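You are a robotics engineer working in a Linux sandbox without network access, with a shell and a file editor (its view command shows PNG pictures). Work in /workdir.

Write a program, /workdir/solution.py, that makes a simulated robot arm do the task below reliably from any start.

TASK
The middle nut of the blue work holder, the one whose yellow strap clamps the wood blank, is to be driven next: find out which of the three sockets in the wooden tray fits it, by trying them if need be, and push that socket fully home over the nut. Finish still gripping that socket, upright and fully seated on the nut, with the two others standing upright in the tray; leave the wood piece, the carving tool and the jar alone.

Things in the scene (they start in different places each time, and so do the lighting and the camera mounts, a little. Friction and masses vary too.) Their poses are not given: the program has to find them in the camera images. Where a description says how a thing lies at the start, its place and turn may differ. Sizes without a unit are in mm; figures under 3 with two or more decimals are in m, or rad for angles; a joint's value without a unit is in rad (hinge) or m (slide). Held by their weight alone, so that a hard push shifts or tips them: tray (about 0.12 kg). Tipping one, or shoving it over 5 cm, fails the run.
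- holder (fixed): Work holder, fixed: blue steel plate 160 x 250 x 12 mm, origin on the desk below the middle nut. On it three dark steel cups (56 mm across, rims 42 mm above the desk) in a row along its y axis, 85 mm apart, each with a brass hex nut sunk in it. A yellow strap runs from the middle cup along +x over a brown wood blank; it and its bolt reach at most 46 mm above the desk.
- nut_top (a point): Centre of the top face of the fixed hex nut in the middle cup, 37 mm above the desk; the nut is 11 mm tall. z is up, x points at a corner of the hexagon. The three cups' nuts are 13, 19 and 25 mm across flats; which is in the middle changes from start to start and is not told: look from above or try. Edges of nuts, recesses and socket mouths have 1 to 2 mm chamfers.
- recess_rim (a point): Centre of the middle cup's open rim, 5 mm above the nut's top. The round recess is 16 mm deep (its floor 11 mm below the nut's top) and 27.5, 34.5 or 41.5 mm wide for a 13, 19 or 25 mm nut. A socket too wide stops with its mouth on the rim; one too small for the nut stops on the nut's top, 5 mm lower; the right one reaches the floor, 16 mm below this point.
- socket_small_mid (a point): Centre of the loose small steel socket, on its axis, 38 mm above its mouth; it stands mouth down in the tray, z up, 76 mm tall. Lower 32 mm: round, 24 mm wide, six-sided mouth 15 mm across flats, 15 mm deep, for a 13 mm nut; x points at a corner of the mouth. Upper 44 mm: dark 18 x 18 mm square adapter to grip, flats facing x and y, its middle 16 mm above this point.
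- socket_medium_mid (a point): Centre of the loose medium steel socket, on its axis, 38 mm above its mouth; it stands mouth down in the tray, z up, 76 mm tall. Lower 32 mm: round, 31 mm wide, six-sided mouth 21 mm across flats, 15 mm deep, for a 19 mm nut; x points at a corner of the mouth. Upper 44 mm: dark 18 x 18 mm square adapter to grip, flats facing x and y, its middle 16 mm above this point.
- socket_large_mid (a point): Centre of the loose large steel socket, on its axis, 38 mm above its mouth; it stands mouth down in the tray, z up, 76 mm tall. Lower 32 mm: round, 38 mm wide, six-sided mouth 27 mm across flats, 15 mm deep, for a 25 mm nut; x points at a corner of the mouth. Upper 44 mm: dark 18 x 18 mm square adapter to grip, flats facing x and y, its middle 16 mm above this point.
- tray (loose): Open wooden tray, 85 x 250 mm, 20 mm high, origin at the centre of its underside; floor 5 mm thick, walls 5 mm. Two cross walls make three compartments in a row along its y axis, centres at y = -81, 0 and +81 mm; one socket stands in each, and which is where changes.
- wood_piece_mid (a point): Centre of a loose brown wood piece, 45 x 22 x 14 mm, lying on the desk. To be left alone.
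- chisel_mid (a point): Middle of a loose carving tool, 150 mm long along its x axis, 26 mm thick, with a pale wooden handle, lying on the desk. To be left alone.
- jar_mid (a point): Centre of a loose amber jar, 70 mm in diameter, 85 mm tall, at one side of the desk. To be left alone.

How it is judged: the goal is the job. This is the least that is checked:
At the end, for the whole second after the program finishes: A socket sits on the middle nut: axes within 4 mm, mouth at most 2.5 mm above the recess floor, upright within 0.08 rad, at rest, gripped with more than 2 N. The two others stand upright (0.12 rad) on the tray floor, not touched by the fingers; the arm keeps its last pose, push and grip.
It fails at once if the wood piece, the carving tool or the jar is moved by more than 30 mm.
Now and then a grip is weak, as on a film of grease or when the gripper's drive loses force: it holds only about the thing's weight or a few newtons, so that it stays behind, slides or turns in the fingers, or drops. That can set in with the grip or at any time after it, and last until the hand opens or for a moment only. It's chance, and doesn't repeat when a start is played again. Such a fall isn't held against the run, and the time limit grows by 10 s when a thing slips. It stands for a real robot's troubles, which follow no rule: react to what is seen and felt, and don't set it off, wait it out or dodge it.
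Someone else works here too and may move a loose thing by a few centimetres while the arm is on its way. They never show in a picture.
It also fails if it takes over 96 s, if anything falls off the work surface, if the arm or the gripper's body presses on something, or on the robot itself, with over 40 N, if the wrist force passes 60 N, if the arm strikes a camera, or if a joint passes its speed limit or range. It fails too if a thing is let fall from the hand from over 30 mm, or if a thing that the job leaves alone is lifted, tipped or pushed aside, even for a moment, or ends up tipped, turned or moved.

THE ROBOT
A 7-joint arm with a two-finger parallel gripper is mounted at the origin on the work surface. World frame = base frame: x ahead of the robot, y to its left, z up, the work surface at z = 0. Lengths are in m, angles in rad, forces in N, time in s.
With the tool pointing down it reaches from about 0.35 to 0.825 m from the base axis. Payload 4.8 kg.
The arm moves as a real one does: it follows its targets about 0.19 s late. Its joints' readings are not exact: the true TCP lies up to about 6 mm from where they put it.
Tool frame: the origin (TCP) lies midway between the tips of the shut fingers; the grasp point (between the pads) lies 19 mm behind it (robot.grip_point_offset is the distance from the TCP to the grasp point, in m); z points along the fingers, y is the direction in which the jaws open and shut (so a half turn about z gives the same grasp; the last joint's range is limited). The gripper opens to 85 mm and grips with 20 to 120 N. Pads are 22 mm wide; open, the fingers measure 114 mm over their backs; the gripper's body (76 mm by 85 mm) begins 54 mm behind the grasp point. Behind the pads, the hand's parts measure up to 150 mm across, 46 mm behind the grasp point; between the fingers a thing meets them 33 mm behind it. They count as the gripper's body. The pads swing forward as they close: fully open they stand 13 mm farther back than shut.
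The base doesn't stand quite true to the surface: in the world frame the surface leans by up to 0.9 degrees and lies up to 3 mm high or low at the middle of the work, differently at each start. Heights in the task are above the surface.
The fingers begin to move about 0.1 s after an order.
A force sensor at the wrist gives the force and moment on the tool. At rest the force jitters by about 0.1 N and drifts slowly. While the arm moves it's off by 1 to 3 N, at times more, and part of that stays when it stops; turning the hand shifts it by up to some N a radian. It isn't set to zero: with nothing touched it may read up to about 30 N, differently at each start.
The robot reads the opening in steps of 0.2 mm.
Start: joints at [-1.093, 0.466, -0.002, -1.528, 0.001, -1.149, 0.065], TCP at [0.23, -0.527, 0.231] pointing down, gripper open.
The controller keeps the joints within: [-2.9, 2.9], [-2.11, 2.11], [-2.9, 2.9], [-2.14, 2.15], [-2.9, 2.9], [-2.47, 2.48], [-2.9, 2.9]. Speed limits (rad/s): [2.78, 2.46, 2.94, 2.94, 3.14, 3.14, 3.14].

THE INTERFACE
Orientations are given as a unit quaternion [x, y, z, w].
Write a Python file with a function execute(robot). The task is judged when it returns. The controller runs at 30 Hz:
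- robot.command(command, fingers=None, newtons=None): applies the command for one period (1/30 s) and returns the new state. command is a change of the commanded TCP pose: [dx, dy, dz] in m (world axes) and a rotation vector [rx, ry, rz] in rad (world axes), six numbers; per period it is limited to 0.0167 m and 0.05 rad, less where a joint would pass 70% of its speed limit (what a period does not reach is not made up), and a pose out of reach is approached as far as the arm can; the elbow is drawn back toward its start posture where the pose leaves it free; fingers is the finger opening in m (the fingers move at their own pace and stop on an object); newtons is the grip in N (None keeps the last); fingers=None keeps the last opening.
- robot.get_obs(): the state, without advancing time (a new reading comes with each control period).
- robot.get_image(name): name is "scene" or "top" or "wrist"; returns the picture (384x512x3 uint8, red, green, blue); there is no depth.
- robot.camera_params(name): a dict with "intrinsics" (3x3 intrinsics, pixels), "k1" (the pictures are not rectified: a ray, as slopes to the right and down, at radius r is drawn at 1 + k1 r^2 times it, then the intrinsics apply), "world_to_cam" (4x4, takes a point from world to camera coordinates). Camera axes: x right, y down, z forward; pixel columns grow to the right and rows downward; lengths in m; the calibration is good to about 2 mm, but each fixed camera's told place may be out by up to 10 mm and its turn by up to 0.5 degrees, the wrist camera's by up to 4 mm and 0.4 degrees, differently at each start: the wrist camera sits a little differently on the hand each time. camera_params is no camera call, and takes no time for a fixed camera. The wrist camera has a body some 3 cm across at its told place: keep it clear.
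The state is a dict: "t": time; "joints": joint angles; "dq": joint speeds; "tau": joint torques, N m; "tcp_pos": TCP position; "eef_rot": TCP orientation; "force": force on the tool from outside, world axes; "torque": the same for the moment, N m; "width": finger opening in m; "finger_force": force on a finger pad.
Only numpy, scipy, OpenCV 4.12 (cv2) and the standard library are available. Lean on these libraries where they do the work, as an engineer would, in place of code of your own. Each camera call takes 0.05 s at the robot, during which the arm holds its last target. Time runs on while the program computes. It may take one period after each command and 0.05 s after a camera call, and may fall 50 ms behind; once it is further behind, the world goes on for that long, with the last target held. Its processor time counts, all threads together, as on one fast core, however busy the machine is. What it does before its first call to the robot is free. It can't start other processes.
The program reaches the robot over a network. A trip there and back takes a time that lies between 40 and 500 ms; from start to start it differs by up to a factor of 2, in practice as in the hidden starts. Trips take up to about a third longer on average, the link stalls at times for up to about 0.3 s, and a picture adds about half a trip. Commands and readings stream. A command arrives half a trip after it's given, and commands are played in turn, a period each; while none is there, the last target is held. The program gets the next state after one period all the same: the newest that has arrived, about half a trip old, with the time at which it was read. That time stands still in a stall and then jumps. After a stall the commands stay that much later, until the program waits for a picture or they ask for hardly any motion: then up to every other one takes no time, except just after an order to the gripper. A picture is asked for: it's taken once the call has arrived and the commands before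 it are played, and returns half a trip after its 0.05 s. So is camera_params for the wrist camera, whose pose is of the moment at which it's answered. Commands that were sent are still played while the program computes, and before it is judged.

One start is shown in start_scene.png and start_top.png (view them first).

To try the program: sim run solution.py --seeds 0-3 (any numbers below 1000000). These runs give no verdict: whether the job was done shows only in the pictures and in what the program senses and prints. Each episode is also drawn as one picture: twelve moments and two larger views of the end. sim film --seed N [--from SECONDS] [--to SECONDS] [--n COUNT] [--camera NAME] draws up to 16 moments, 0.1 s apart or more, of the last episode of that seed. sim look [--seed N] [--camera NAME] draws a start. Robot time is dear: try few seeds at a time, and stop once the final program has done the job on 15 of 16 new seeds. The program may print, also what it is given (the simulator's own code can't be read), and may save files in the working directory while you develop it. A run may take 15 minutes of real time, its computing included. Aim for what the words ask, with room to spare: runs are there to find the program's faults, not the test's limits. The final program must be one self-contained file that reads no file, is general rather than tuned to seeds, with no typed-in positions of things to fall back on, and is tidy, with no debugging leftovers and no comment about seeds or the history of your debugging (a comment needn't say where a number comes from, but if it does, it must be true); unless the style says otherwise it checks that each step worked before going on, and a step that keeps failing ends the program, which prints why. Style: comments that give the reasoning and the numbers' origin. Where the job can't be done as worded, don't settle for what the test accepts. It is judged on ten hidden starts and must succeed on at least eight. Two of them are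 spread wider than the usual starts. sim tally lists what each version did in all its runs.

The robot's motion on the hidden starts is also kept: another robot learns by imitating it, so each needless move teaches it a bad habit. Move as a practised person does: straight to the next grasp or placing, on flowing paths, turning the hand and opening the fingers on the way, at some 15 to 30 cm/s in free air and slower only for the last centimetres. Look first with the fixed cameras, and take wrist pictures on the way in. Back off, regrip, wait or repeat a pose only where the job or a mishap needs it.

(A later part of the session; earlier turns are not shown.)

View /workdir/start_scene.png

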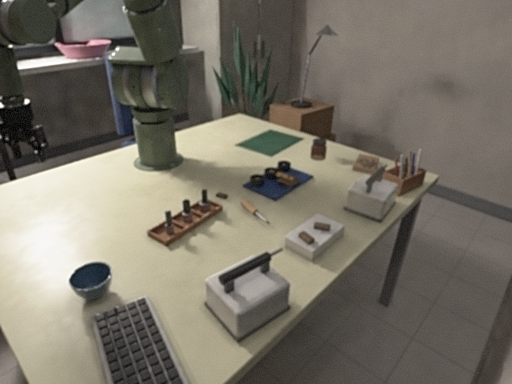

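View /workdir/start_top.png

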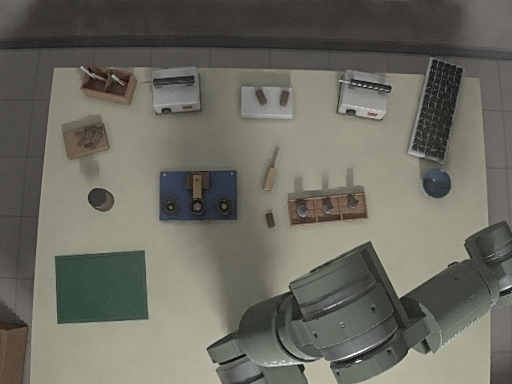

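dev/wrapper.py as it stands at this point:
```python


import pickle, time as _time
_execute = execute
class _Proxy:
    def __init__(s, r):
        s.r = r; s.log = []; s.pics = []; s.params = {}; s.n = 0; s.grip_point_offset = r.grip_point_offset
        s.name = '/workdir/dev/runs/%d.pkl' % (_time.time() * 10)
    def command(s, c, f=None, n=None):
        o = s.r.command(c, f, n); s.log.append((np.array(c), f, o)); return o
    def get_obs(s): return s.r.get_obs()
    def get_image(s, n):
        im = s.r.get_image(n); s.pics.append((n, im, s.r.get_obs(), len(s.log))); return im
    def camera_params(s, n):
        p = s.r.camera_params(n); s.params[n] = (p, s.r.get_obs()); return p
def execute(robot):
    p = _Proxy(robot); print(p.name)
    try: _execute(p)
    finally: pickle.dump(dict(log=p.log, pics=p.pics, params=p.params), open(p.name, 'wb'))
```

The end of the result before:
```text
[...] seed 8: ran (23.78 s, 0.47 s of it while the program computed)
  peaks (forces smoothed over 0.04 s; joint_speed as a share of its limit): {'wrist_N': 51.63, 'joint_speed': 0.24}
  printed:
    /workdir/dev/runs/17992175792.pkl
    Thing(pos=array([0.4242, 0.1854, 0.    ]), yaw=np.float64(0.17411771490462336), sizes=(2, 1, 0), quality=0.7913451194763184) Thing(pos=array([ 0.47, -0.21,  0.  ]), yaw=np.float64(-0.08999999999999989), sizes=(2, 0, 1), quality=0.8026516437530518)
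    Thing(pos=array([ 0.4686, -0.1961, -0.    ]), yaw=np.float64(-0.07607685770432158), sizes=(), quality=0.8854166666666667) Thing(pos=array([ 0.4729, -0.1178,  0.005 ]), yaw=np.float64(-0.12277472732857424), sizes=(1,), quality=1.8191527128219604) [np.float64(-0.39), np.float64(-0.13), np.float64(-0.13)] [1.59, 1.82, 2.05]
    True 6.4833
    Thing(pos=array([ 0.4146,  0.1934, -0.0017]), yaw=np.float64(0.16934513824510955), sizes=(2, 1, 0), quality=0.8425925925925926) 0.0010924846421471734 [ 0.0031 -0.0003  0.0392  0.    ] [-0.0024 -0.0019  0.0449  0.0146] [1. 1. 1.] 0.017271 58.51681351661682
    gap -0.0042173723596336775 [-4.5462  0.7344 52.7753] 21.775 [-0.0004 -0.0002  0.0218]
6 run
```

```bash
cd /workdir; sed -i "s|s.name = .*|s.name = None|; s|p = _Proxy(robot); print(p.name)|p = _Proxy(robot)|; s|finally: pickle.*|finally:\n        p.name = '/workdir/dev/runs/%d.pkl' % (int(p.pics[0][1].sum()) % 100000); print(p.name)\n        pickle.dump(dict(log=p.log, pics=p.pics, params=p.params), open(p.name, 'wb'))|" dev/wrapper.py
cat > dev/l.py <<'E'
import pickle,sys,numpy as np
np.set_printoptions(precision=1,suppress=True,linewidth=170,floatmode='fixed',sign=' ')
d=pickle.load(open(sys.argv[1],'rb'));L=d['log'];t0=float(sys.argv[2]);st=int(sys.argv[3]);t1=float(sys.argv[4]) if len(sys.argv)>4 else 999
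P=d['params']['wrist'][1]['tcp_pos']+np.cumsum([l[0][:3] for l in L],0)
ref=L[-1][2]['tcp_pos']*[1,1,0];f0=[p for p in d['pics'] if p[0]=='wrist' and p[2]['t']<t0+1][-1][2]['force']
for i in range(0,len(L),st):
    o=L[i][2]
    if t1>o['t']>t0:print('%.2f'%o['t'],(P[i]-ref)*1e3,(o['tcp_pos']-ref)*1e3,o['force']-f0,'%.1f %.0f'%(o['width']*1e3,o['finger_force']))
E
ls dev/runs; python3 dev/l.py dev/runs/17992175792.pkl 10.5 4;python3 dev/l.py dev/runs/17992175782.pkl 10.5 6
python3 -c "
import pickle,glob,cv2,numpy as np
W=[np.hstack([cv2.resize(p[1][104:344,150:450],None,fx=2,fy=2,interpolation=cv2.INTER_CUBIC) for p in pickle.load(open(f,'rb'))['pics'][1:]]) for f in sorted(glob.glob('dev/runs/*'))]
cv2.imwrite('dev/m.png',(255*(np.vstack(W)[...,::-1]/255)**.7).astype('u1'))"
```

View /workdir/dev/m.png

```text
17992175354.pkl
17992175782.pkl
17992175792.pkl
10.53 [  0.4   0.2  94.0] [ -7.0  -4.3 106.0] [-0.0  0.1 -0.5] 17.3 59
10.66 [  0.4   0.2  91.2] [ -2.4  -2.3 102.8] [ 0.1  0.3  0.1] 17.3 59
10.81 [  0.4   0.2  90.3] [ -2.1  -1.4 100.2] [-0.6 -0.2 -0.2] 17.3 59
10.93 [  0.4   0.2  90.2] [-0.2  0.1 97.4] [-0.7  0.4 -0.4] 17.3 59
11.07 [  0.4   0.2  90.1] [ 0.8 -0.8 93.8] [-0.2 -0.4 -0.6] 17.3 59
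11.21 [  0.4   0.4  89.9] [ 0.5 -1.1 91.3] [-0.3  0.0 -0.5] 17.3 59
11.33 [  0.4   0.5  89.3] [ 0.0 -0.7 90.6] [-0.1 -0.0 -0.2] 17.3 59
11.47 [  0.5   0.6  88.7] [-0.2 -0.6 90.8] [-0.4 -0.2 -0.6] 17.3 59
11.60 [  0.5   0.7  88.6] [  0.8   0.1  91.2] [ 0.1  0.0 -0.3] 17.3 59
11.73 [  0.4   0.7  88.5] [  0.8   0.2  90.5] [ 0.1  0.0 -0.1] 17.3 59
11.88 [  0.4   0.7  87.9] [  0.4   0.1  89.4] [-0.1 -0.0 -0.1] 17.3 59
11.99 [  0.4   0.7  87.3] [  0.4   0.1  89.1] [-0.2 -0.1 -0.5] 17.3 59
12.14 [  0.3   0.7  87.1] [  0.6   0.2  89.1] [-0.3 -0.2 -0.3] 17.3 59
12.28 [  0.3   0.7  87.0] [  0.7   0.4  89.0] [-0.2 -0.3 -0.1] 17.3 59
12.40 [  0.3   0.6  86.7] [  0.6   0.3  88.4] [ 0.1 -0.2 -0.2] 17.3 59
12.54 [  0.2   0.6  86.1] [  0.4   0.2  87.8] [-0.2 -0.1 -0.3] 17.3 59
12.68 [  0.2   0.6  85.7] [  0.4   0.2  87.6] [-0.2 -0.2 -0.1] 17.3 59
12.81 [  0.2   0.6  85.5] [  0.5   0.3  87.5] [-0.1 -0.2 -0.2] 17.3 59
12.93 [  0.2   0.6  85.4] [  0.5   0.2  87.1] [ 0.1  0.1 -0.4] 17.3 59
13.07 [  0.2   0.6  84.9] [  0.3   0.2  86.5] [-0.1 -0.0 -0.3] 17.3 59
13.21 [  0.2   0.6  84.3] [  0.3   0.1  86.1] [-0.3 -0.0 -0.5] 17.3 59
13.34 [  0.2   0.6  84.2] [  0.3   0.2  86.0] [-0.0  0.1 -0.5] 17.3 59
13.47 [  0.2   0.6  83.9] [  0.4   0.2  85.8] [-0.1 -0.3 -0.3] 17.3 59
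13.59 [  0.2   0.6  83.5] [  0.4   0.2  85.3] [ 0.0 -0.1 -0.1] 17.3 59
13.74 [  0.2   0.6  83.0] [  0.3   0.1  84.8] [-0.1 -0.2 -0.3] 17.3 59
13.88 [  0.2   0.6  82.9] [  0.3   0.1  84.7] [-0.1  0.1 -0.3] 17.3 59
14.00 [  0.2   0.6  82.6] [  0.4   0.2  84.5] [-0.1  0.2 -0.2] 17.3 59
14.14 [  0.2   0.6  82.2] [  0.3   0.2  84.0] [-0.2 -0.0 -0.5] 17.3 59
14.27 [  0.2   0.6  81.8] [  0.3   0.1  83.6] [-0.0  0.2 -0.2] 17.3 59
14.41 [  0.2   0.6  81.5] [  0.3   0.1  83.3] [-0.0  0.1 -0.4] 17.3 59
14.53 [  0.2   0.6  81.3] [  0.4   0.2  83.1] [ 0.1  0.1 -0.2] 17.3 59
14.68 [  0.2   0.6  80.9] [  0.3   0.1  82.7] [-0.1 -0.1 -0.3] 17.3 59
14.75 [  0.2   0.6  80.5] [  0.3   0.1  82.4] [ 0.0  0.0 -0.5] 17.3 59
14.93 [  0.2   0.6  80.2] [  0.3   0.1  82.0] [-0.1  0.0 -0.5] 17.3 59
15.07 [  0.2   0.6  79.9] [  0.3   0.2  81.8] [ 0.2 -0.1 -0.5] 17.3 59
15.21 [  0.2   0.6  79.7] [  0.4   0.2  81.4] [-0.1  0.0 -0.4] 17.3 59
15.34 [  0.2   0.6  79.1] [  0.3   0.1  80.9] [-0.1  0.2 -0.1] 17.3 59
15.47 [  0.2   0.6  78.7] [  0.2   0.0  80.6] [-0.1  0.1 -0.1] 17.3 59
15.61 [  0.2   0.6  78.5] [  0.2   0.1  80.3] [-0.2  0.1 -0.4] 17.3 59
15.74 [  0.2   0.6  78.2] [  0.2   0.1  79.9] [-0.0  0.0 -0.3] 17.3 59
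15.88 [  0.3   0.6  77.7] [  0.2   0.1  79.4] [ 0.1  0.0 -0.3] 17.3 59
16.00 [  0.3   0.6  77.3] [  0.1   0.0  79.1] [ 0.1  0.2 -0.4] 17.3 59
16.12 [  0.3   0.6  77.0] [  0.1   0.0  78.8] [ 0.0  0.1 -0.2] 17.3 59
16.26 [  0.3   0.7  76.7] [  0.5   0.3  78.6] [-0.2 -0.1 -0.2] 17.3 59
16.41 [  0.3   0.6  76.6] [  1.0   0.6  78.3] [-0.2  0.0 -0.3] 17.3 59
16.54 [  0.2   0.6  76.2] [  1.0   0.5  77.9] [-0.1  0.0 -0.3] 17.3 59
16.68 [  0.1   0.5  75.8] [  1.0   0.5  77.7] [-0.2 -0.1 -0.2] 17.3 59
16.80 [-0.0  0.4 75.7] [  1.0   0.6  77.5] [-0.1  0.1 -0.0] 17.3 59
16.93 [-0.1  0.4 75.5] [  1.1   0.6  77.3] [-0.1 -0.0 -0.2] 17.3 59
17.07 [-0.2  0.3 75.1] [  1.2   0.7  77.0] [-0.1  0.2  0.0] 17.3 59
17.21 [-0.4  0.2 75.0] [  1.2   0.7  76.8] [-0.3  0.1 -0.3] 17.3 59
17.33 [-0.5  0.2 74.9] [  1.3   0.7  76.7] [-0.2  0.1 -0.0] 17.3 59
17.47 [-0.7  0.1 74.7] [  1.4   0.8  76.6] [-0.1 -0.1 -0.4] 17.3 59
17.60 [-0.8 -0.0 74.6] [  1.5   0.8  76.4] [-0.3 -0.1 -0.3] 17.3 59
17.74 [-1.0 -0.1 74.5] [  1.5   0.9  76.3] [-0.2  0.3 -0.4] 17.3 59
17.88 [-1.1 -0.2 74.2] [  0.8   0.4  75.9] [-0.2  0.3 -0.5] 17.3 59
18.00 [-1.1 -0.2 73.7] [-0.3 -0.2 75.4] [-0.2 -0.0 -0.3] 17.3 59
18.14 [-1.0 -0.1 73.4] [-0.6 -0.4 75.3] [-0.2  0.1 -0.3] 17.3 59
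18.27 [-0.9 -0.1 73.3] [-0.8 -0.5 75.0] [ 0.1  0.2 -0.3] 17.3 59
18.41 [-0.8  0.0 72.9] [-0.9 -0.5 74.5] [ 0.2  0.3 -0.4] 17.3 59
18.54 [-0.6  0.1 72.3] [-1.0 -0.6 74.1] [ 0.6  0.6 -0.1] 17.3 59
18.68 [-0.4  0.2 71.9] [-1.0 -0.6 73.8] [ 0.9  0.7 -0.1] 17.3 59
18.81 [-0.2  0.3 71.7] [-0.9 -0.6 73.5] [ 1.3  1.0  2.0] 17.3 59
18.94 [-0.1  0.4 71.4] [-0.8 -0.5 73.0] [ 2.4  2.3  4.0] 17.3 59
19.07 [-0.1  0.4 71.3] [-0.7 -0.5 72.6] [ 3.8  3.4  6.5] 17.3 59
19.19 [-0.1  0.4 71.2] [-0.7 -0.4 72.2] [ 5.3  4.8  1.1] 17.3 59
19.34 [-0.0  0.5 70.5] [-0.7 -0.4 71.7] [ 6.3  5.3  1.6] 17.3 59
19.48 [  0.1   0.5  69.8] [-0.7 -0.4 71.5] [ 6.7  5.4  1.5] 17.3 59
19.61 [  0.1   0.6  69.6] [-0.7 -0.3 71.4] [ 6.2  5.1  1.3] 17.3 59
19.73 [  0.2   0.6  69.2] [-0.6 -0.3 71.0] [ 5.6  5.0  1.3] 17.3 59
19.88 [  0.2   0.7  68.6] [-0.6 -0.2 70.3] [ 5.6  5.0  1.1] 17.3 59
20.00 [  0.3   0.7  68.0] [-0.6 -0.3 69.8] [ 5.7  5.0  1.2] 17.3 59
20.14 [  0.4   0.8  67.6] [-0.6 -0.2 69.4] [ 5.3  4.6  1.0] 17.3 59
20.27 [  0.4   0.8  67.2] [-0.5 -0.2 68.9] [ 4.8  4.1  1.0] 17.3 59
20.40 [  0.4   0.9  66.6] [-0.5 -0.2 68.4] [ 4.6  3.6  0.9] 17.3 59
20.54 [  0.5   0.9  66.1] [-0.5 -0.2 67.9] [ 4.5  3.8  0.8] 17.3 59
20.68 [  0.5   0.9  65.7] [-0.4 -0.1 67.4] [ 4.3  3.6  0.5] 17.3 59
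20.79 [  0.6   1.0  65.3] [-0.4 -0.1 67.0] [ 3.6  2.9  0.3] 17.3 59
20.94 [  0.6   1.0  64.8] [-0.4 -0.1 66.5] [ 3.8  3.2  0.7] 17.3 59
21.07 [  0.6   1.0  64.2] [-0.4 -0.1 66.0] [ 3.3  3.1  0.8] 17.3 59
21.21 [  0.6   1.0  63.8] [-0.4 -0.1 65.6] [ 3.1  2.5  0.5] 17.3 59
21.33 [  0.7   1.0  63.4] [-0.3 -0.1 65.2] [ 2.7  2.2  5.6] 17.3 59
21.46 [  0.7   1.0  63.5] [-0.1 -0.0 65.1] [  0.4   1.5  27.8] 17.3 62
21.61 [  0.7   1.0  63.6] [-0.0 -0.0 65.1] [-1.9  0.3 29.6] 17.3 63
21.74 [  0.7   1.0  63.8] [-0.0 -0.0 65.0] [-4.1  0.7 49.5] 17.3 65
21.88 [  0.6   1.0  63.9] [  0.0   0.0  65.0] [-4.7  0.7 52.9] 17.3 66
10.61 [  0.3   0.0  98.9] [-24.6   1.0 111.0] [-0.1 -0.2  0.7] 17.3 60
10.80 [  0.4   0.0  92.9] [ -8.1   0.1 104.1] [-0.2  0.0 -0.3] 17.3 60
11.02 [  0.4   0.0  88.4] [-2.1 -0.1 98.7] [ 0.5  0.4 -0.3] 17.3 60
11.22 [  0.4   0.0  87.5] [ 0.7 -0.4 96.3] [-0.4 -0.2  0.1] 17.3 60
11.37 [  0.1   0.2  87.3] [ 2.6 -0.8 92.9] [ 0.0  0.1 -0.4] 17.3 60
11.37 [-0.3  0.4 87.1] [ 2.6 -0.8 92.9] [ 0.0  0.1 -0.4] 17.3 60
11.82 [-0.6  0.5 86.5] [ 0.9 -0.5 88.1] [-0.0 -0.0 -0.1] 17.3 60
12.02 [-0.7  0.6 85.9] [ 0.3 -0.3 87.6] [ 0.1  0.1 -0.2] 17.3 60
12.22 [-0.6  0.7 84.9] [-0.5 -0.0 86.7] [ 0.4 -0.1  0.0] 17.3 60
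12.42 [-0.3  0.7 84.3] [-1.0  0.1 86.1] [ 0.2 -0.0 -0.0] 17.3 60
12.61 [-0.1  0.6 83.7] [-1.0  0.3 85.6] [ 0.2  0.0 -0.2] 17.3 60
12.82 [  0.2   0.6  83.3] [-0.7  0.3 85.3] [ 0.2  0.1 -0.0] 17.3 60
13.02 [  0.4   0.5  83.1] [-0.1  0.2 85.4] [ 0.3  0.0 -0.1] 17.3 60
13.21 [  0.4   0.5  82.9] [  0.4   0.1  85.3] [ 0.1  0.0 -0.0] 17.3 60
13.42 [  0.4   0.5  82.7] [  0.8   0.0  85.2] [-0.0 -0.0 -0.2] 17.3 60
13.61 [  0.2   0.5  82.5] [ 1.2 -0.1 85.2] [ 0.1  0.2 -0.2] 17.3 60
13.82 [-0.0  0.6 82.3] [ 1.6 -0.1 85.0] [ 0.2 -0.2  0.1] 17.3 60
14.02 [-0.2  0.6 82.1] [  0.4   0.1  83.9] [ 0.1 -0.2 -0.3] 17.3 60
14.22 [-0.2  0.6 81.2] [  0.0   0.2  82.8] [-0.2 -0.1  0.0] 17.3 60
14.42 [-0.1  0.6 80.7] [-0.1  0.2 82.5] [ 0.1 -0.1 -0.2] 17.3 60
14.60 [-0.0  0.5 80.4] [  0.1   0.1  82.3] [-0.2 -0.1 -0.1] 17.3 60
14.82 [  0.0   0.5  79.7] [  0.0   0.1  81.4] [ 0.2 -0.1  0.0] 17.3 60
15.02 [  0.1   0.5  79.1] [-0.0  0.1 80.9] [ 0.1 -0.2 -0.1] 17.3 60
15.21 [  0.2   0.5  78.9] [  0.3   0.1  80.8] [ 0.1 -0.2 -0.2] 17.3 60
15.42 [  0.2   0.5  78.3] [  0.1   0.1  79.7] [ 0.0  0.0 -0.3] 17.3 60
15.61 [  0.2   0.5  77.5] [  0.2   0.1  79.4] [-0.1 -0.0 -0.2] 17.3 60
15.82 [  0.2   0.5  77.3] [  0.4   0.0  79.2] [-0.1  0.1 -0.2] 17.3 60
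16.02 [  0.2   0.5  76.6] [  0.3   0.1  78.3] [-0.3  0.1 -0.0] 17.3 60
16.21 [  0.2   0.5  75.9] [  0.3   0.1  77.8] [-0.0 -0.0 -0.1] 17.3 60
16.41 [  0.2   0.5  75.7] [  0.5   0.0  77.7] [ 0.1 -0.1  0.0] 17.3 60
16.62 [  0.2   0.5  75.1] [  0.3   0.0  76.6] [-0.1 -0.1 -0.2] 17.3 60
16.82 [  0.2   0.5  74.3] [  0.2   0.1  76.2] [ 0.1  0.1 -0.2] 17.3 60
17.02 [  0.2   0.5  74.1] [  0.5   0.0  76.0] [ 0.0 -0.2  0.0] 17.3 60
17.22 [  0.2   0.5  73.4] [  0.3   0.1  75.1] [ 0.3 -0.2  0.1] 17.3 60
17.41 [  0.2   0.5  72.7] [  0.2   0.1  74.6] [-0.1 -0.1 -0.2] 17.3 60
17.62 [  0.2   0.5  72.5] [  0.5   0.0  74.4] [ 0.2  0.1  0.1] 17.3 60
17.81 [  0.2   0.5  71.7] [  0.3   0.1  73.4] [-0.0 -0.1 -0.3] 17.3 60
18.00 [  0.2   0.5  71.0] [  0.2   0.1  73.0] [-0.2  0.2  0.5] 17.3 60
18.22 [  0.2   0.5  70.8] [  0.3   0.0  72.8] [-1.8  0.3  2.5] 17.3 60
18.41 [  0.3   0.5  70.2] [  0.1   0.1  71.7] [-1.5  0.6  0.3] 17.3 60
18.61 [  0.3   0.5  69.3] [  0.1   0.1  71.2] [-1.9  0.6  0.2] 17.3 60
18.82 [  0.3   0.5  69.1] [  0.3   0.1  71.2] [-4.8  1.4  0.9] 17.3 60
19.02 [  0.3   0.5  68.7] [  0.3   0.1  70.3] [-5.5  1.7  0.5] 17.3 60
19.22 [  0.2   0.5  67.9] [  0.3   0.1  69.8] [-4.4  1.1  0.6] 17.3 60
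19.42 [  0.2   0.5  67.5] [  0.2   0.2  69.4] [-3.7  1.0  0.5] 17.3 60
19.61 [  0.1   0.5  66.9] [  0.2   0.2  68.7] [-3.9  1.3  0.5] 17.3 60
19.82 [  0.1   0.5  66.4] [ 0.2 -0.0 68.2] [-4.1  1.9  0.6] 17.3 60
20.02 [  0.0   0.6  66.1] [ 0.1 -0.0 67.8] [-5.0  3.1  4.2] 17.3 60
20.22 [-0.1  0.6 66.0] [ 0.1 -0.0 67.4] [-5.3  4.6  7.9] 17.3 61
20.42 [-0.1  0.7 66.0] [  0.1   0.0  67.2] [-5.8  4.6  9.4] 17.3 61
20.61 [-0.2  0.8 65.9] [ 0.0 -0.0 67.1] [-5.6  4.6  9.4] 17.3 61
```

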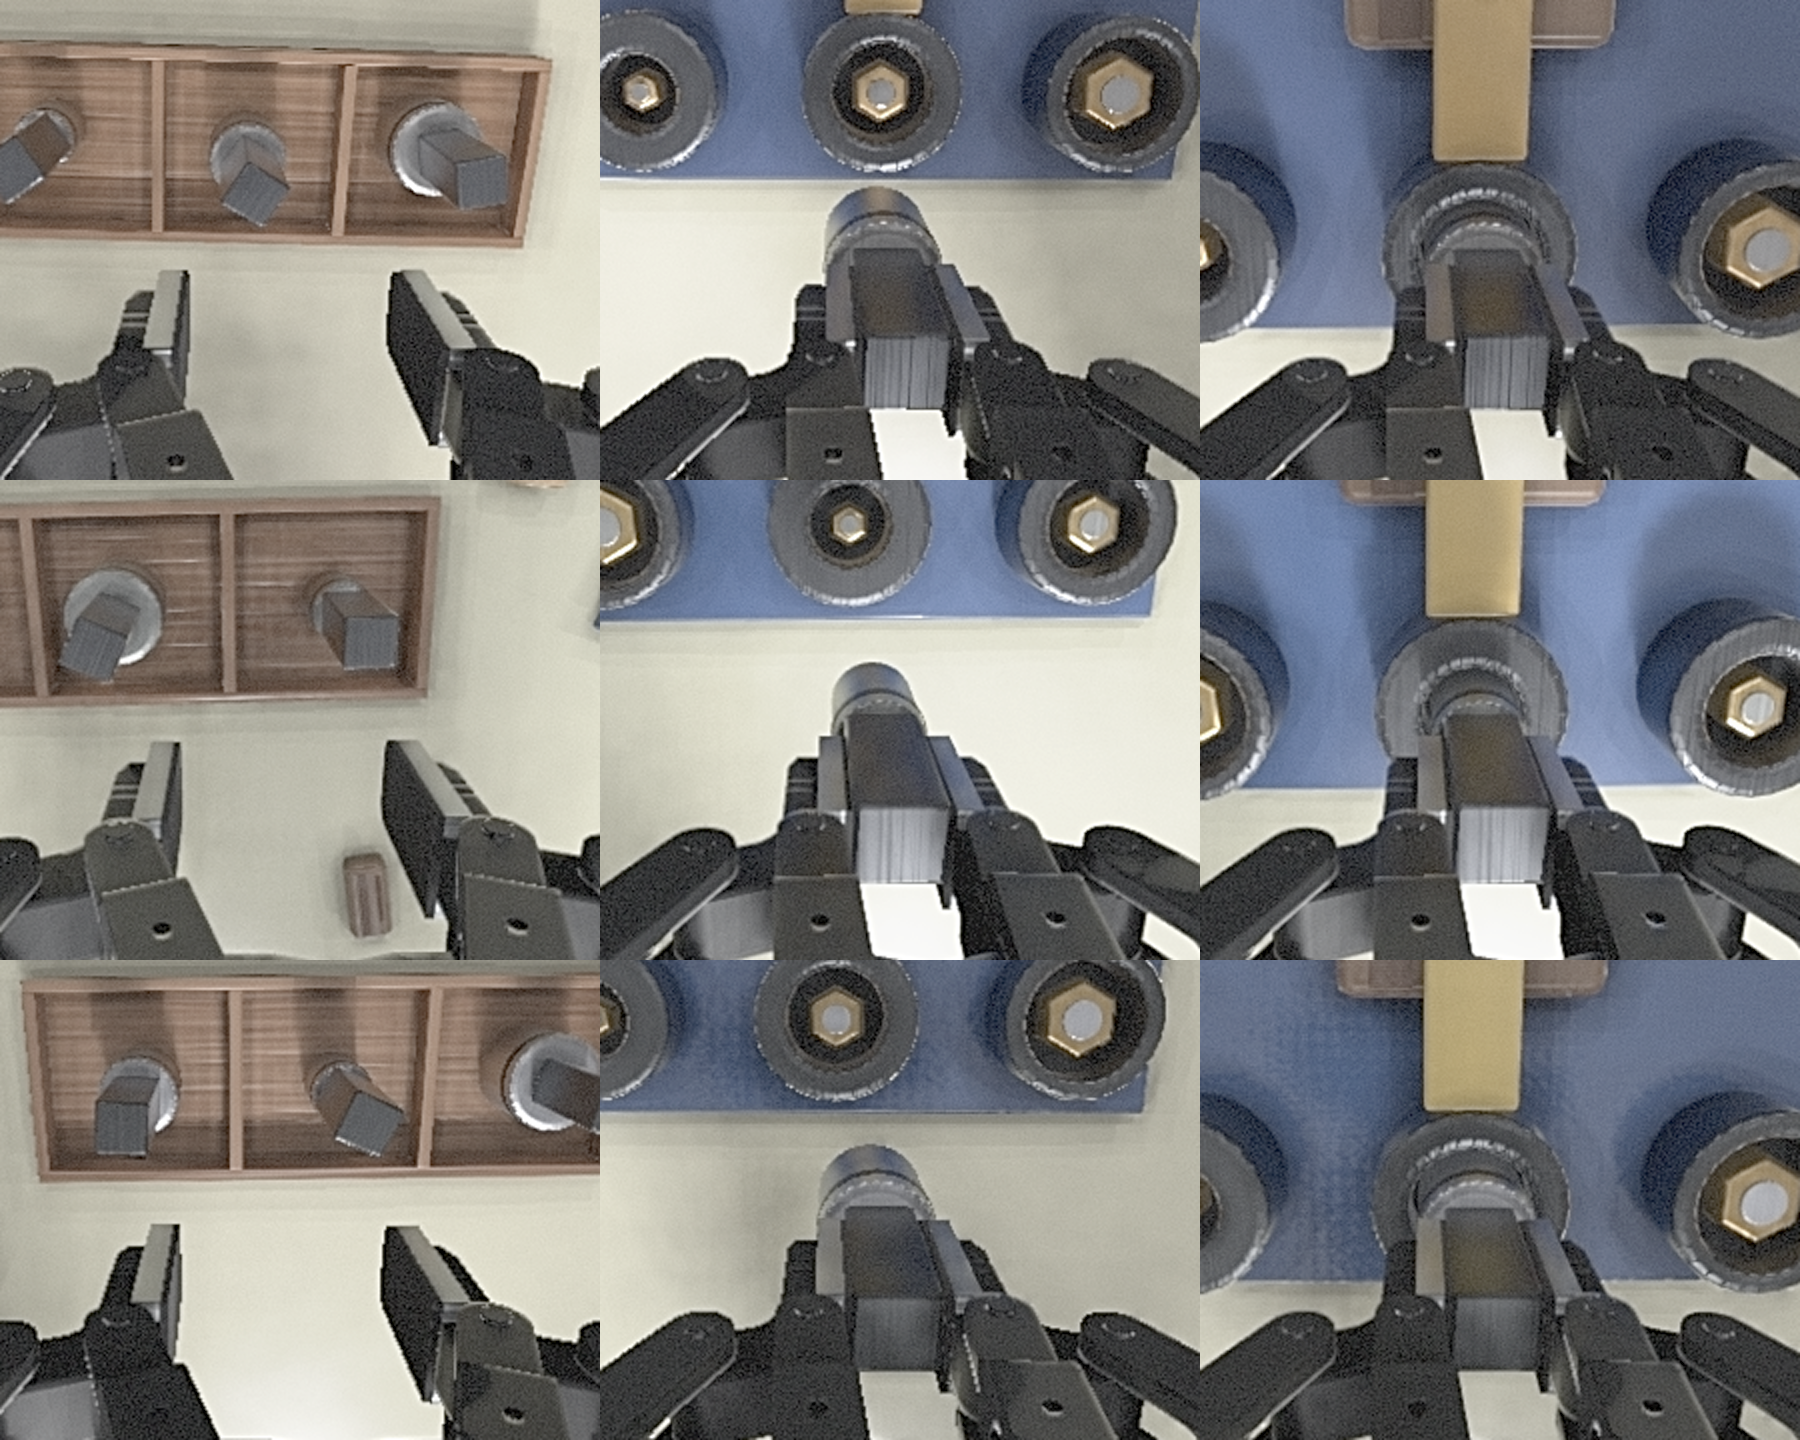

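```bash
cd /workdir; cat > dev/ld.py <<'E'
import pickle,glob,sys,time
import numpy as np
from scipy.spatial.transform import Rotation
np.set_printoptions(precision=4,suppress=True,linewidth=170)
def tool(o):
    T=np.eye(4);T[:3,:3]=Rotation.from_quat(o['eef_rot']).as_matrix();T[:3,3]=o['tcp_pos'];return T
def load(f,View):
    d=pickle.load(open(f,'rb'));wp,o=d['params']['wrist'];he=wp['world_to_cam']@tool(o);V=[]
    for n,im,o,i in d['pics']:
        p=d['params'][n][0]
        v=View(im,p,he@np.linalg.inv(tool(o)) if n=='wrist' else p['world_to_cam']);v.tool=tool(o);v.o=o;v.name=n;V.append(v)
    return d,V
E
cat > dev/c.py <<'E'
from ld import *
exec(open('dev/vis.py').read()+open('dev/held.py').read())
out=[]
for f in sorted(glob.glob('dev/runs/*')):
    d,V=load(f,View);p,h,t=survey(V[0]);print(f)
    H,_=measure_holder(V[2],h);print(H);print(measure_holder(V[3],H)[0])
    size=h.sizes[1]
    q,sh=measure_held(V[2],V[2].tool,size,np.array([0.002,0,.04,0]));print(q,sh)
    r,m=held_pose(V[2].tool,q)
    im=cv2.resize((255*(V[2].image/255)**.7).astype('u1'),None,fx=6,fy=6,interpolation=cv2.INTER_CUBIC)
    P=np.vstack([circle(up(.001),SOCKET_RADIUS[size])[0],circle(up(.032),SOCKET_RADIUS[size])[0],polygon(up(.076),4,.018,0,5)[0],polygon(up(.032),4,.018,0,5)[0]])
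    for u in V[2].project(P@r.T+m): cv2.circle(im,tuple(((u+.5)*6-.5).round().astype(int)),2,(255,0,0),-1)
    out.append(im[180*6:330*6,245*6:345*6])
cv2.imwrite('dev/m.png',np.hstack(out)[...,::-1])
E
python3 dev/c.py
```

View /workdir/dev/m.png

```text
dev/runs/17992175354.pkl
Thing(pos=array([ 0.4736,  0.1432, -0.0012]), yaw=np.float64(-0.24788400464019797), sizes=(2, 1, 0), quality=0.8171296296296297)
Thing(pos=array([ 0.475 ,  0.1451, -0.0013]), yaw=np.float64(-0.2420790564443009), sizes=(2, 1, 0), quality=0.6921296296296297)
[-0.0028 -0.0001  0.0442 -0.0071] [1.     1.     0.3333]
dev/runs/17992175782.pkl
Thing(pos=array([ 0.5334, -0.1678, -0.0012]), yaw=np.float64(-0.15803733904303063), sizes=(1, 0, 2), quality=0.8773148148148148)
Thing(pos=array([ 0.5333, -0.1665, -0.0015]), yaw=np.float64(-0.1515798701856378), sizes=(1, 0, 2), quality=0.7523148148148148)
[ 0.0027 -0.0016  0.0419  0.0294] [1. 1. 1.]
dev/runs/17992175792.pkl
Thing(pos=array([ 0.4146,  0.1934, -0.0017]), yaw=np.float64(0.16934513824510955), sizes=(2, 1, 0), quality=0.8425925925925926)
Thing(pos=array([ 0.4165,  0.194 , -0.0003]), yaw=np.float64(0.17184232346182304), sizes=(2, 1, 0), quality=0.6689814814814815)
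[-0.0025 -0.0019  0.0451  0.0156] [1. 1. 1.]
```

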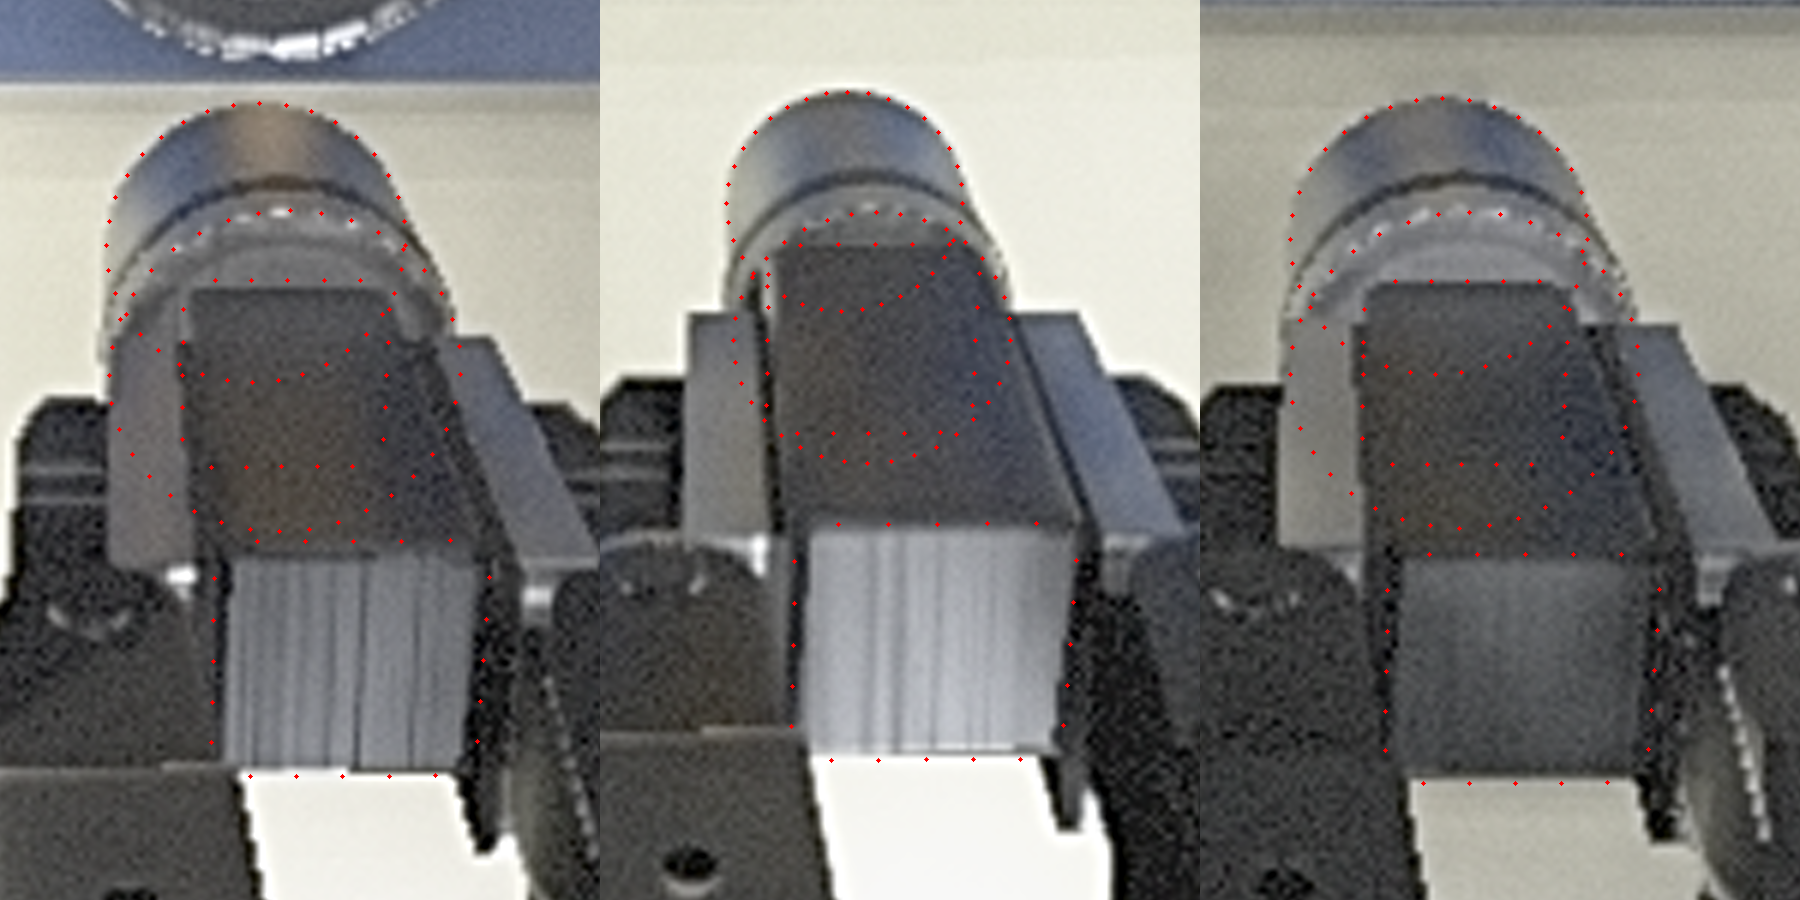

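```bash
cd /workdir; mkdir -p dev/looks; for s in $(seq 100 129); do for c in wrist top; do f=$(sim look --seed $s --camera $c | sed 's/picture: //'); mv $f dev/looks/${c}_$s.png; done; done
cat > dev/d.py <<'E'
from ld import *
exec(open('dev/vis.py').read())
d,V=load(sorted(glob.glob('dev/runs/*'))[0],View);wp,o=d['params']['wrist'];he=wp['world_to_cam']@tool(o)
def mount(view,width):
    tip=np.array([0,0,-.013]);edges=[];light=np.log(view.image[...,1]+60)
    for s in(-1,1):
        edges+=[(*side(tip+(0,s*width/2,0),-s*np.pi/2,0,.016,10),light,1,1e-5),(*side(tip+(0,s*(width/2+.003),0),0,.011,.003,5),light,1,1e-5)]
    return fit_edges(view,edges,lambda q:(np.eye(3),q),np.zeros(3),np.full(3,.004),(14,14,4,2))
Q=[];C=[]
for f in sorted(glob.glob('dev/looks/wrist*')):
    im=cv2.imread(f)[...,::-1];q,sh=mount(View(im,wp,he),.0853);Q.append(q);print(q*1e3,sh);C.append(cv2.resize(im,None,fx=.5,fy=.5))
print(np.mean(Q,0),np.std(Q,0))
cv2.imwrite('dev/m.png',np.vstack([np.hstack(C[i:i+6]) for i in range(0,30,6)])[...,::-1])
C=[]
for f in sorted(glob.glob('dev/looks/top*')):
    im=cv2.imread(f)[...,::-1];tp=d['params']['top'][0];v=View(im,tp,tp['world_to_cam']);p,h,t=survey(v)
    print(f[-7:-4],p.pos[:2],round(p.yaw,2),round(p.quality,2),h and (h.sizes,round(h.quality,2)),t.pos[:2],round(t.yaw,2),t.sizes,round(t.quality,2))
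    c=np.vstack([v.plan(x.at(z=.04),x.yaw,(.045,.13),.001)[0][::-1,::-1] for x in (h,t)]).astype('u1').copy()
    cv2.putText(c,'%s %s %s'%(f[-7:-4],h.sizes[::-1],t.sizes[::-1]),(0,100),0,.45,(255,0,0));C.append(c)
cv2.imwrite('dev/m2.png',np.vstack([np.hstack(C[i:i+6]) for i in range(0,30,6)])[...,::-1])
E
python3 dev/d.py
```

View /workdir/dev/m.png

View /workdir/dev/m2.png

```text
[-3.7906 -1.7056 -1.8851] [1.  1.  1.  0.8]
[-2.8624 -0.9886 -2.7716] [1.  1.  0.9 1. ]
[ 0.3333 -1.7948  1.6729] [1.  1.  0.9 1. ]
[-3.0576  0.4239 -1.294 ] [1.  1.  0.9 1. ]
[-3.2672 -2.3605 -2.2547] [1.  1.  0.9 1. ]
[-0.7218  2.0863 -1.6544] [1.  1.  0.9 1. ]
[-1.1137 -0.8768 -2.3675] [1.  1.  0.9 1. ]
[-1.3123 -0.3624 -0.0406] [1.  1.  0.9 1. ]
[-4.1129 -1.7621  0.7029] [1.  1.  1.  0.8]
[-0.4723  2.299  -1.68  ] [1.  0.4 0.9 0.8]
[-3.6158 -1.3195 -3.1706] [1. 1. 1. 1.]
[-2.7144 -0.6052 -1.545 ] [1.  1.  0.9 0.8]
[-0.7825  0.895  -2.0726] [1.  1.  0.9 1. ]
[ 2.4559 -0.9514 -1.9032] [1. 1. 1. 0.]
[ 0.2795 -3.9411 -5.4217] [0.6 0.8 0.9 1. ]
[ 0.4213 -1.4839  2.4065] [1.  1.  0.9 1. ]
[ 1.862  -3.4153 -0.5686] [0.9 0.4 1.  1. ]
[ 0.2833 -1.1068  1.7978] [1.  1.  0.9 0.8]
[-0.7187 -2.5947 -0.3238] [1. 1. 1. 0.]
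[-5.092  -0.4826 -3.1767] [1.  1.  0.9 0.2]
[-0.9562 -3.2621 -0.3068] [1.  1.  0.9 1. ]
[ 0.9783  1.0684 -2.6031] [1.  1.  0.9 1. ]
[-2.7529 -0.7216  1.1359] [0.9 1.  1.  1. ]
[-1.9552 -1.8261 -2.7456] [1. 1. 1. 1.]
[-4.0344 -1.1124  0.1562] [1.  1.  0.9 1. ]
[-0.9486  0.105  -1.8869] [1. 1. 1. 1.]
[-1.9882 -2.6948 -1.5433] [1. 1. 1. 1.]
[-2.4947 -2.6021  0.4267] [1.  1.  0.9 1. ]
[ 1.2677  0.9043 -1.1386] [1.  1.  0.9 1. ]
[-2.8989 -2.9871 -0.0974] [1.  1.  0.9 1. ]
[-0.0015 -0.0011 -0.0011] [0.0019 0.0015 0.0017]
100 [0.4974 0.215 ] -0.24 0.37 ((0, 1, 2), 0.74) [ 0.4988 -0.2562] 0.27 (2, 0, 1) 0.56
101 [ 0.626 -0.346] 0.06 0.65 ((1, 2, 0), 0.74) [0.4854 0.2966] -0.09 (1, 0, 2) 0.82
102 [0.6046 0.1334] -0.09 0.56 ((2, 1, 0), 0.62) [ 0.526 -0.146] 0.09 (2, 1, 0) 0.82
103 [ 0.5826 -0.245 ] 0.24 0.66 ((0, 1, 2), 0.8) [0.454  0.3306] 0.12 (0, 2, 1) 0.83
104 [0.656  0.3506] -0.21 0.67 ((0, 1, 2), 0.79) [ 0.624 -0.176] -0.03 (1, 0, 2) 0.84
105 [0.494 0.146] 0.0 0.66 ((0, 2, 1), 0.93) [ 0.52 -0.21] 0.03 (0, 2, 1) 0.82
106 [ 0.686 -0.324] 0.03 0.69 ((2, 0, 1), 0.94) [0.5446 0.2034] -0.15 (0, 1, 2) 0.83
107 [0.5294 0.214 ] 0.18 0.63 ((0, 1, 2), 0.87) [ 0.65 -0.24] 0.3 (1, 2, 0) 0.83
108 [0.564  0.1194] -0.09 0.69 ((0, 1, 2), 0.86) [ 0.5362 -0.3212] 0.24 (2, 1, 0) 0.74
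109 [ 0.6894 -0.234 ] -0.12 0.69 ((0, 1, 2), 0.7) [0.62  0.166] 0.0 (0, 1, 2) 0.83
110 [ 0.664 -0.214] 0.03 0.68 ((0, 1, 2), 0.85) [0.5366 0.2554] 0.15 (0, 2, 1) 0.84
111 [0.604  0.1506] 0.12 0.66 ((2, 1, 0), 0.85) [ 0.51 -0.2 ] 0.3 (1, 2, 0) 0.84
112 [0.5574 0.155 ] -0.27 0.68 ((0, 1, 2), 0.76) [ 0.564  -0.2706] -0.12 (1, 0, 2) 0.81
113 [0.546  0.1294] 0.09 0.58 ((2, 0, 1), 0.87) [ 0.6106 -0.246 ] -0.18 (0, 1, 2) 0.71
114 [ 0.676  -0.3206] 0.12 0.68 ((2, 1, 0), 0.77) [0.466 0.194] 0.0 (1, 0, 2) 0.81
115 [ 0.67 -0.13] 0.21 0.63 ((1, 2, 0), 0.78) [0.47  0.124] -0.03 (0, 2, 1) 0.56
116 [0.4738 0.2212] 0.3 0.57 ((1, 2, 0), 0.77) [ 0.6154 -0.2666] 0.06 (2, 0, 1) 0.54
117 [0.646 0.224] -0.06 0.66 ((1, 0, 2), 0.98) [ 0.45  -0.274] -0.03 (1, 0, 2) 0.8
118 [ 0.5766 -0.2754] -0.12 0.64 ((1, 2, 0), 0.89) [0.6538 0.1465] 0.3 (2, 1, 0) 0.81
119 [0.6006 0.174 ] -0.18 0.68 ((2, 0, 1), 0.81) [ 0.4788 -0.2138] -0.27 (1, 2, 0) 0.83
120 [0.5746 0.1066] 0.12 0.69 ((1, 2, 0), 0.73) [ 0.634 -0.254] -0.03 (1, 0, 2) 0.81
121 [0.554  0.2906] 0.09 0.49 ((2, 1, 0), 0.67) [ 0.454 -0.294] 0.0 (0, 2, 1) 0.73
122 [0.59 0.19] -0.12 0.52 ((2, 0, 1), 0.87) [ 0.6946 -0.1566] -0.21 (0, 1, 2) 0.51
123 [ 0.6306 -0.216 ] -0.18 0.59 ((1, 2, 0), 0.76) [0.634  0.2294] -0.12 (0, 2, 1) 0.84
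124 [ 0.6206 -0.134 ] 0.18 0.7 ((0, 2, 1), 0.82) [0.616  0.2694] 0.09 (0, 2, 1) 0.84
125 [0.6646 0.1434] -0.15 0.57 ((2, 0, 1), 0.91) [ 0.585  -0.1574] 0.27 (1, 2, 0) 0.59
126 [0.5212 0.3362] 0.33 0.63 ((1, 0, 2), 1.03) [ 0.485  -0.2926] 0.3 (2, 0, 1) 0.84
127 [0.4538 0.2812] 0.24 0.58 ((1, 2, 0), 0.89) [ 0.49 -0.2 ] 0.18 (1, 2, 0) 0.72
128 [ 0.654 -0.176] -0.03 0.68 ((2, 0, 1), 0.95) [0.605  0.1726] 0.24 (1, 0, 2) 0.85
129 [ 0.5738 -0.3088] 0.27 0.67 ((1, 2, 0), 0.79) [0.534 0.11 ] -0.03 (1, 2, 0) 0.86
```

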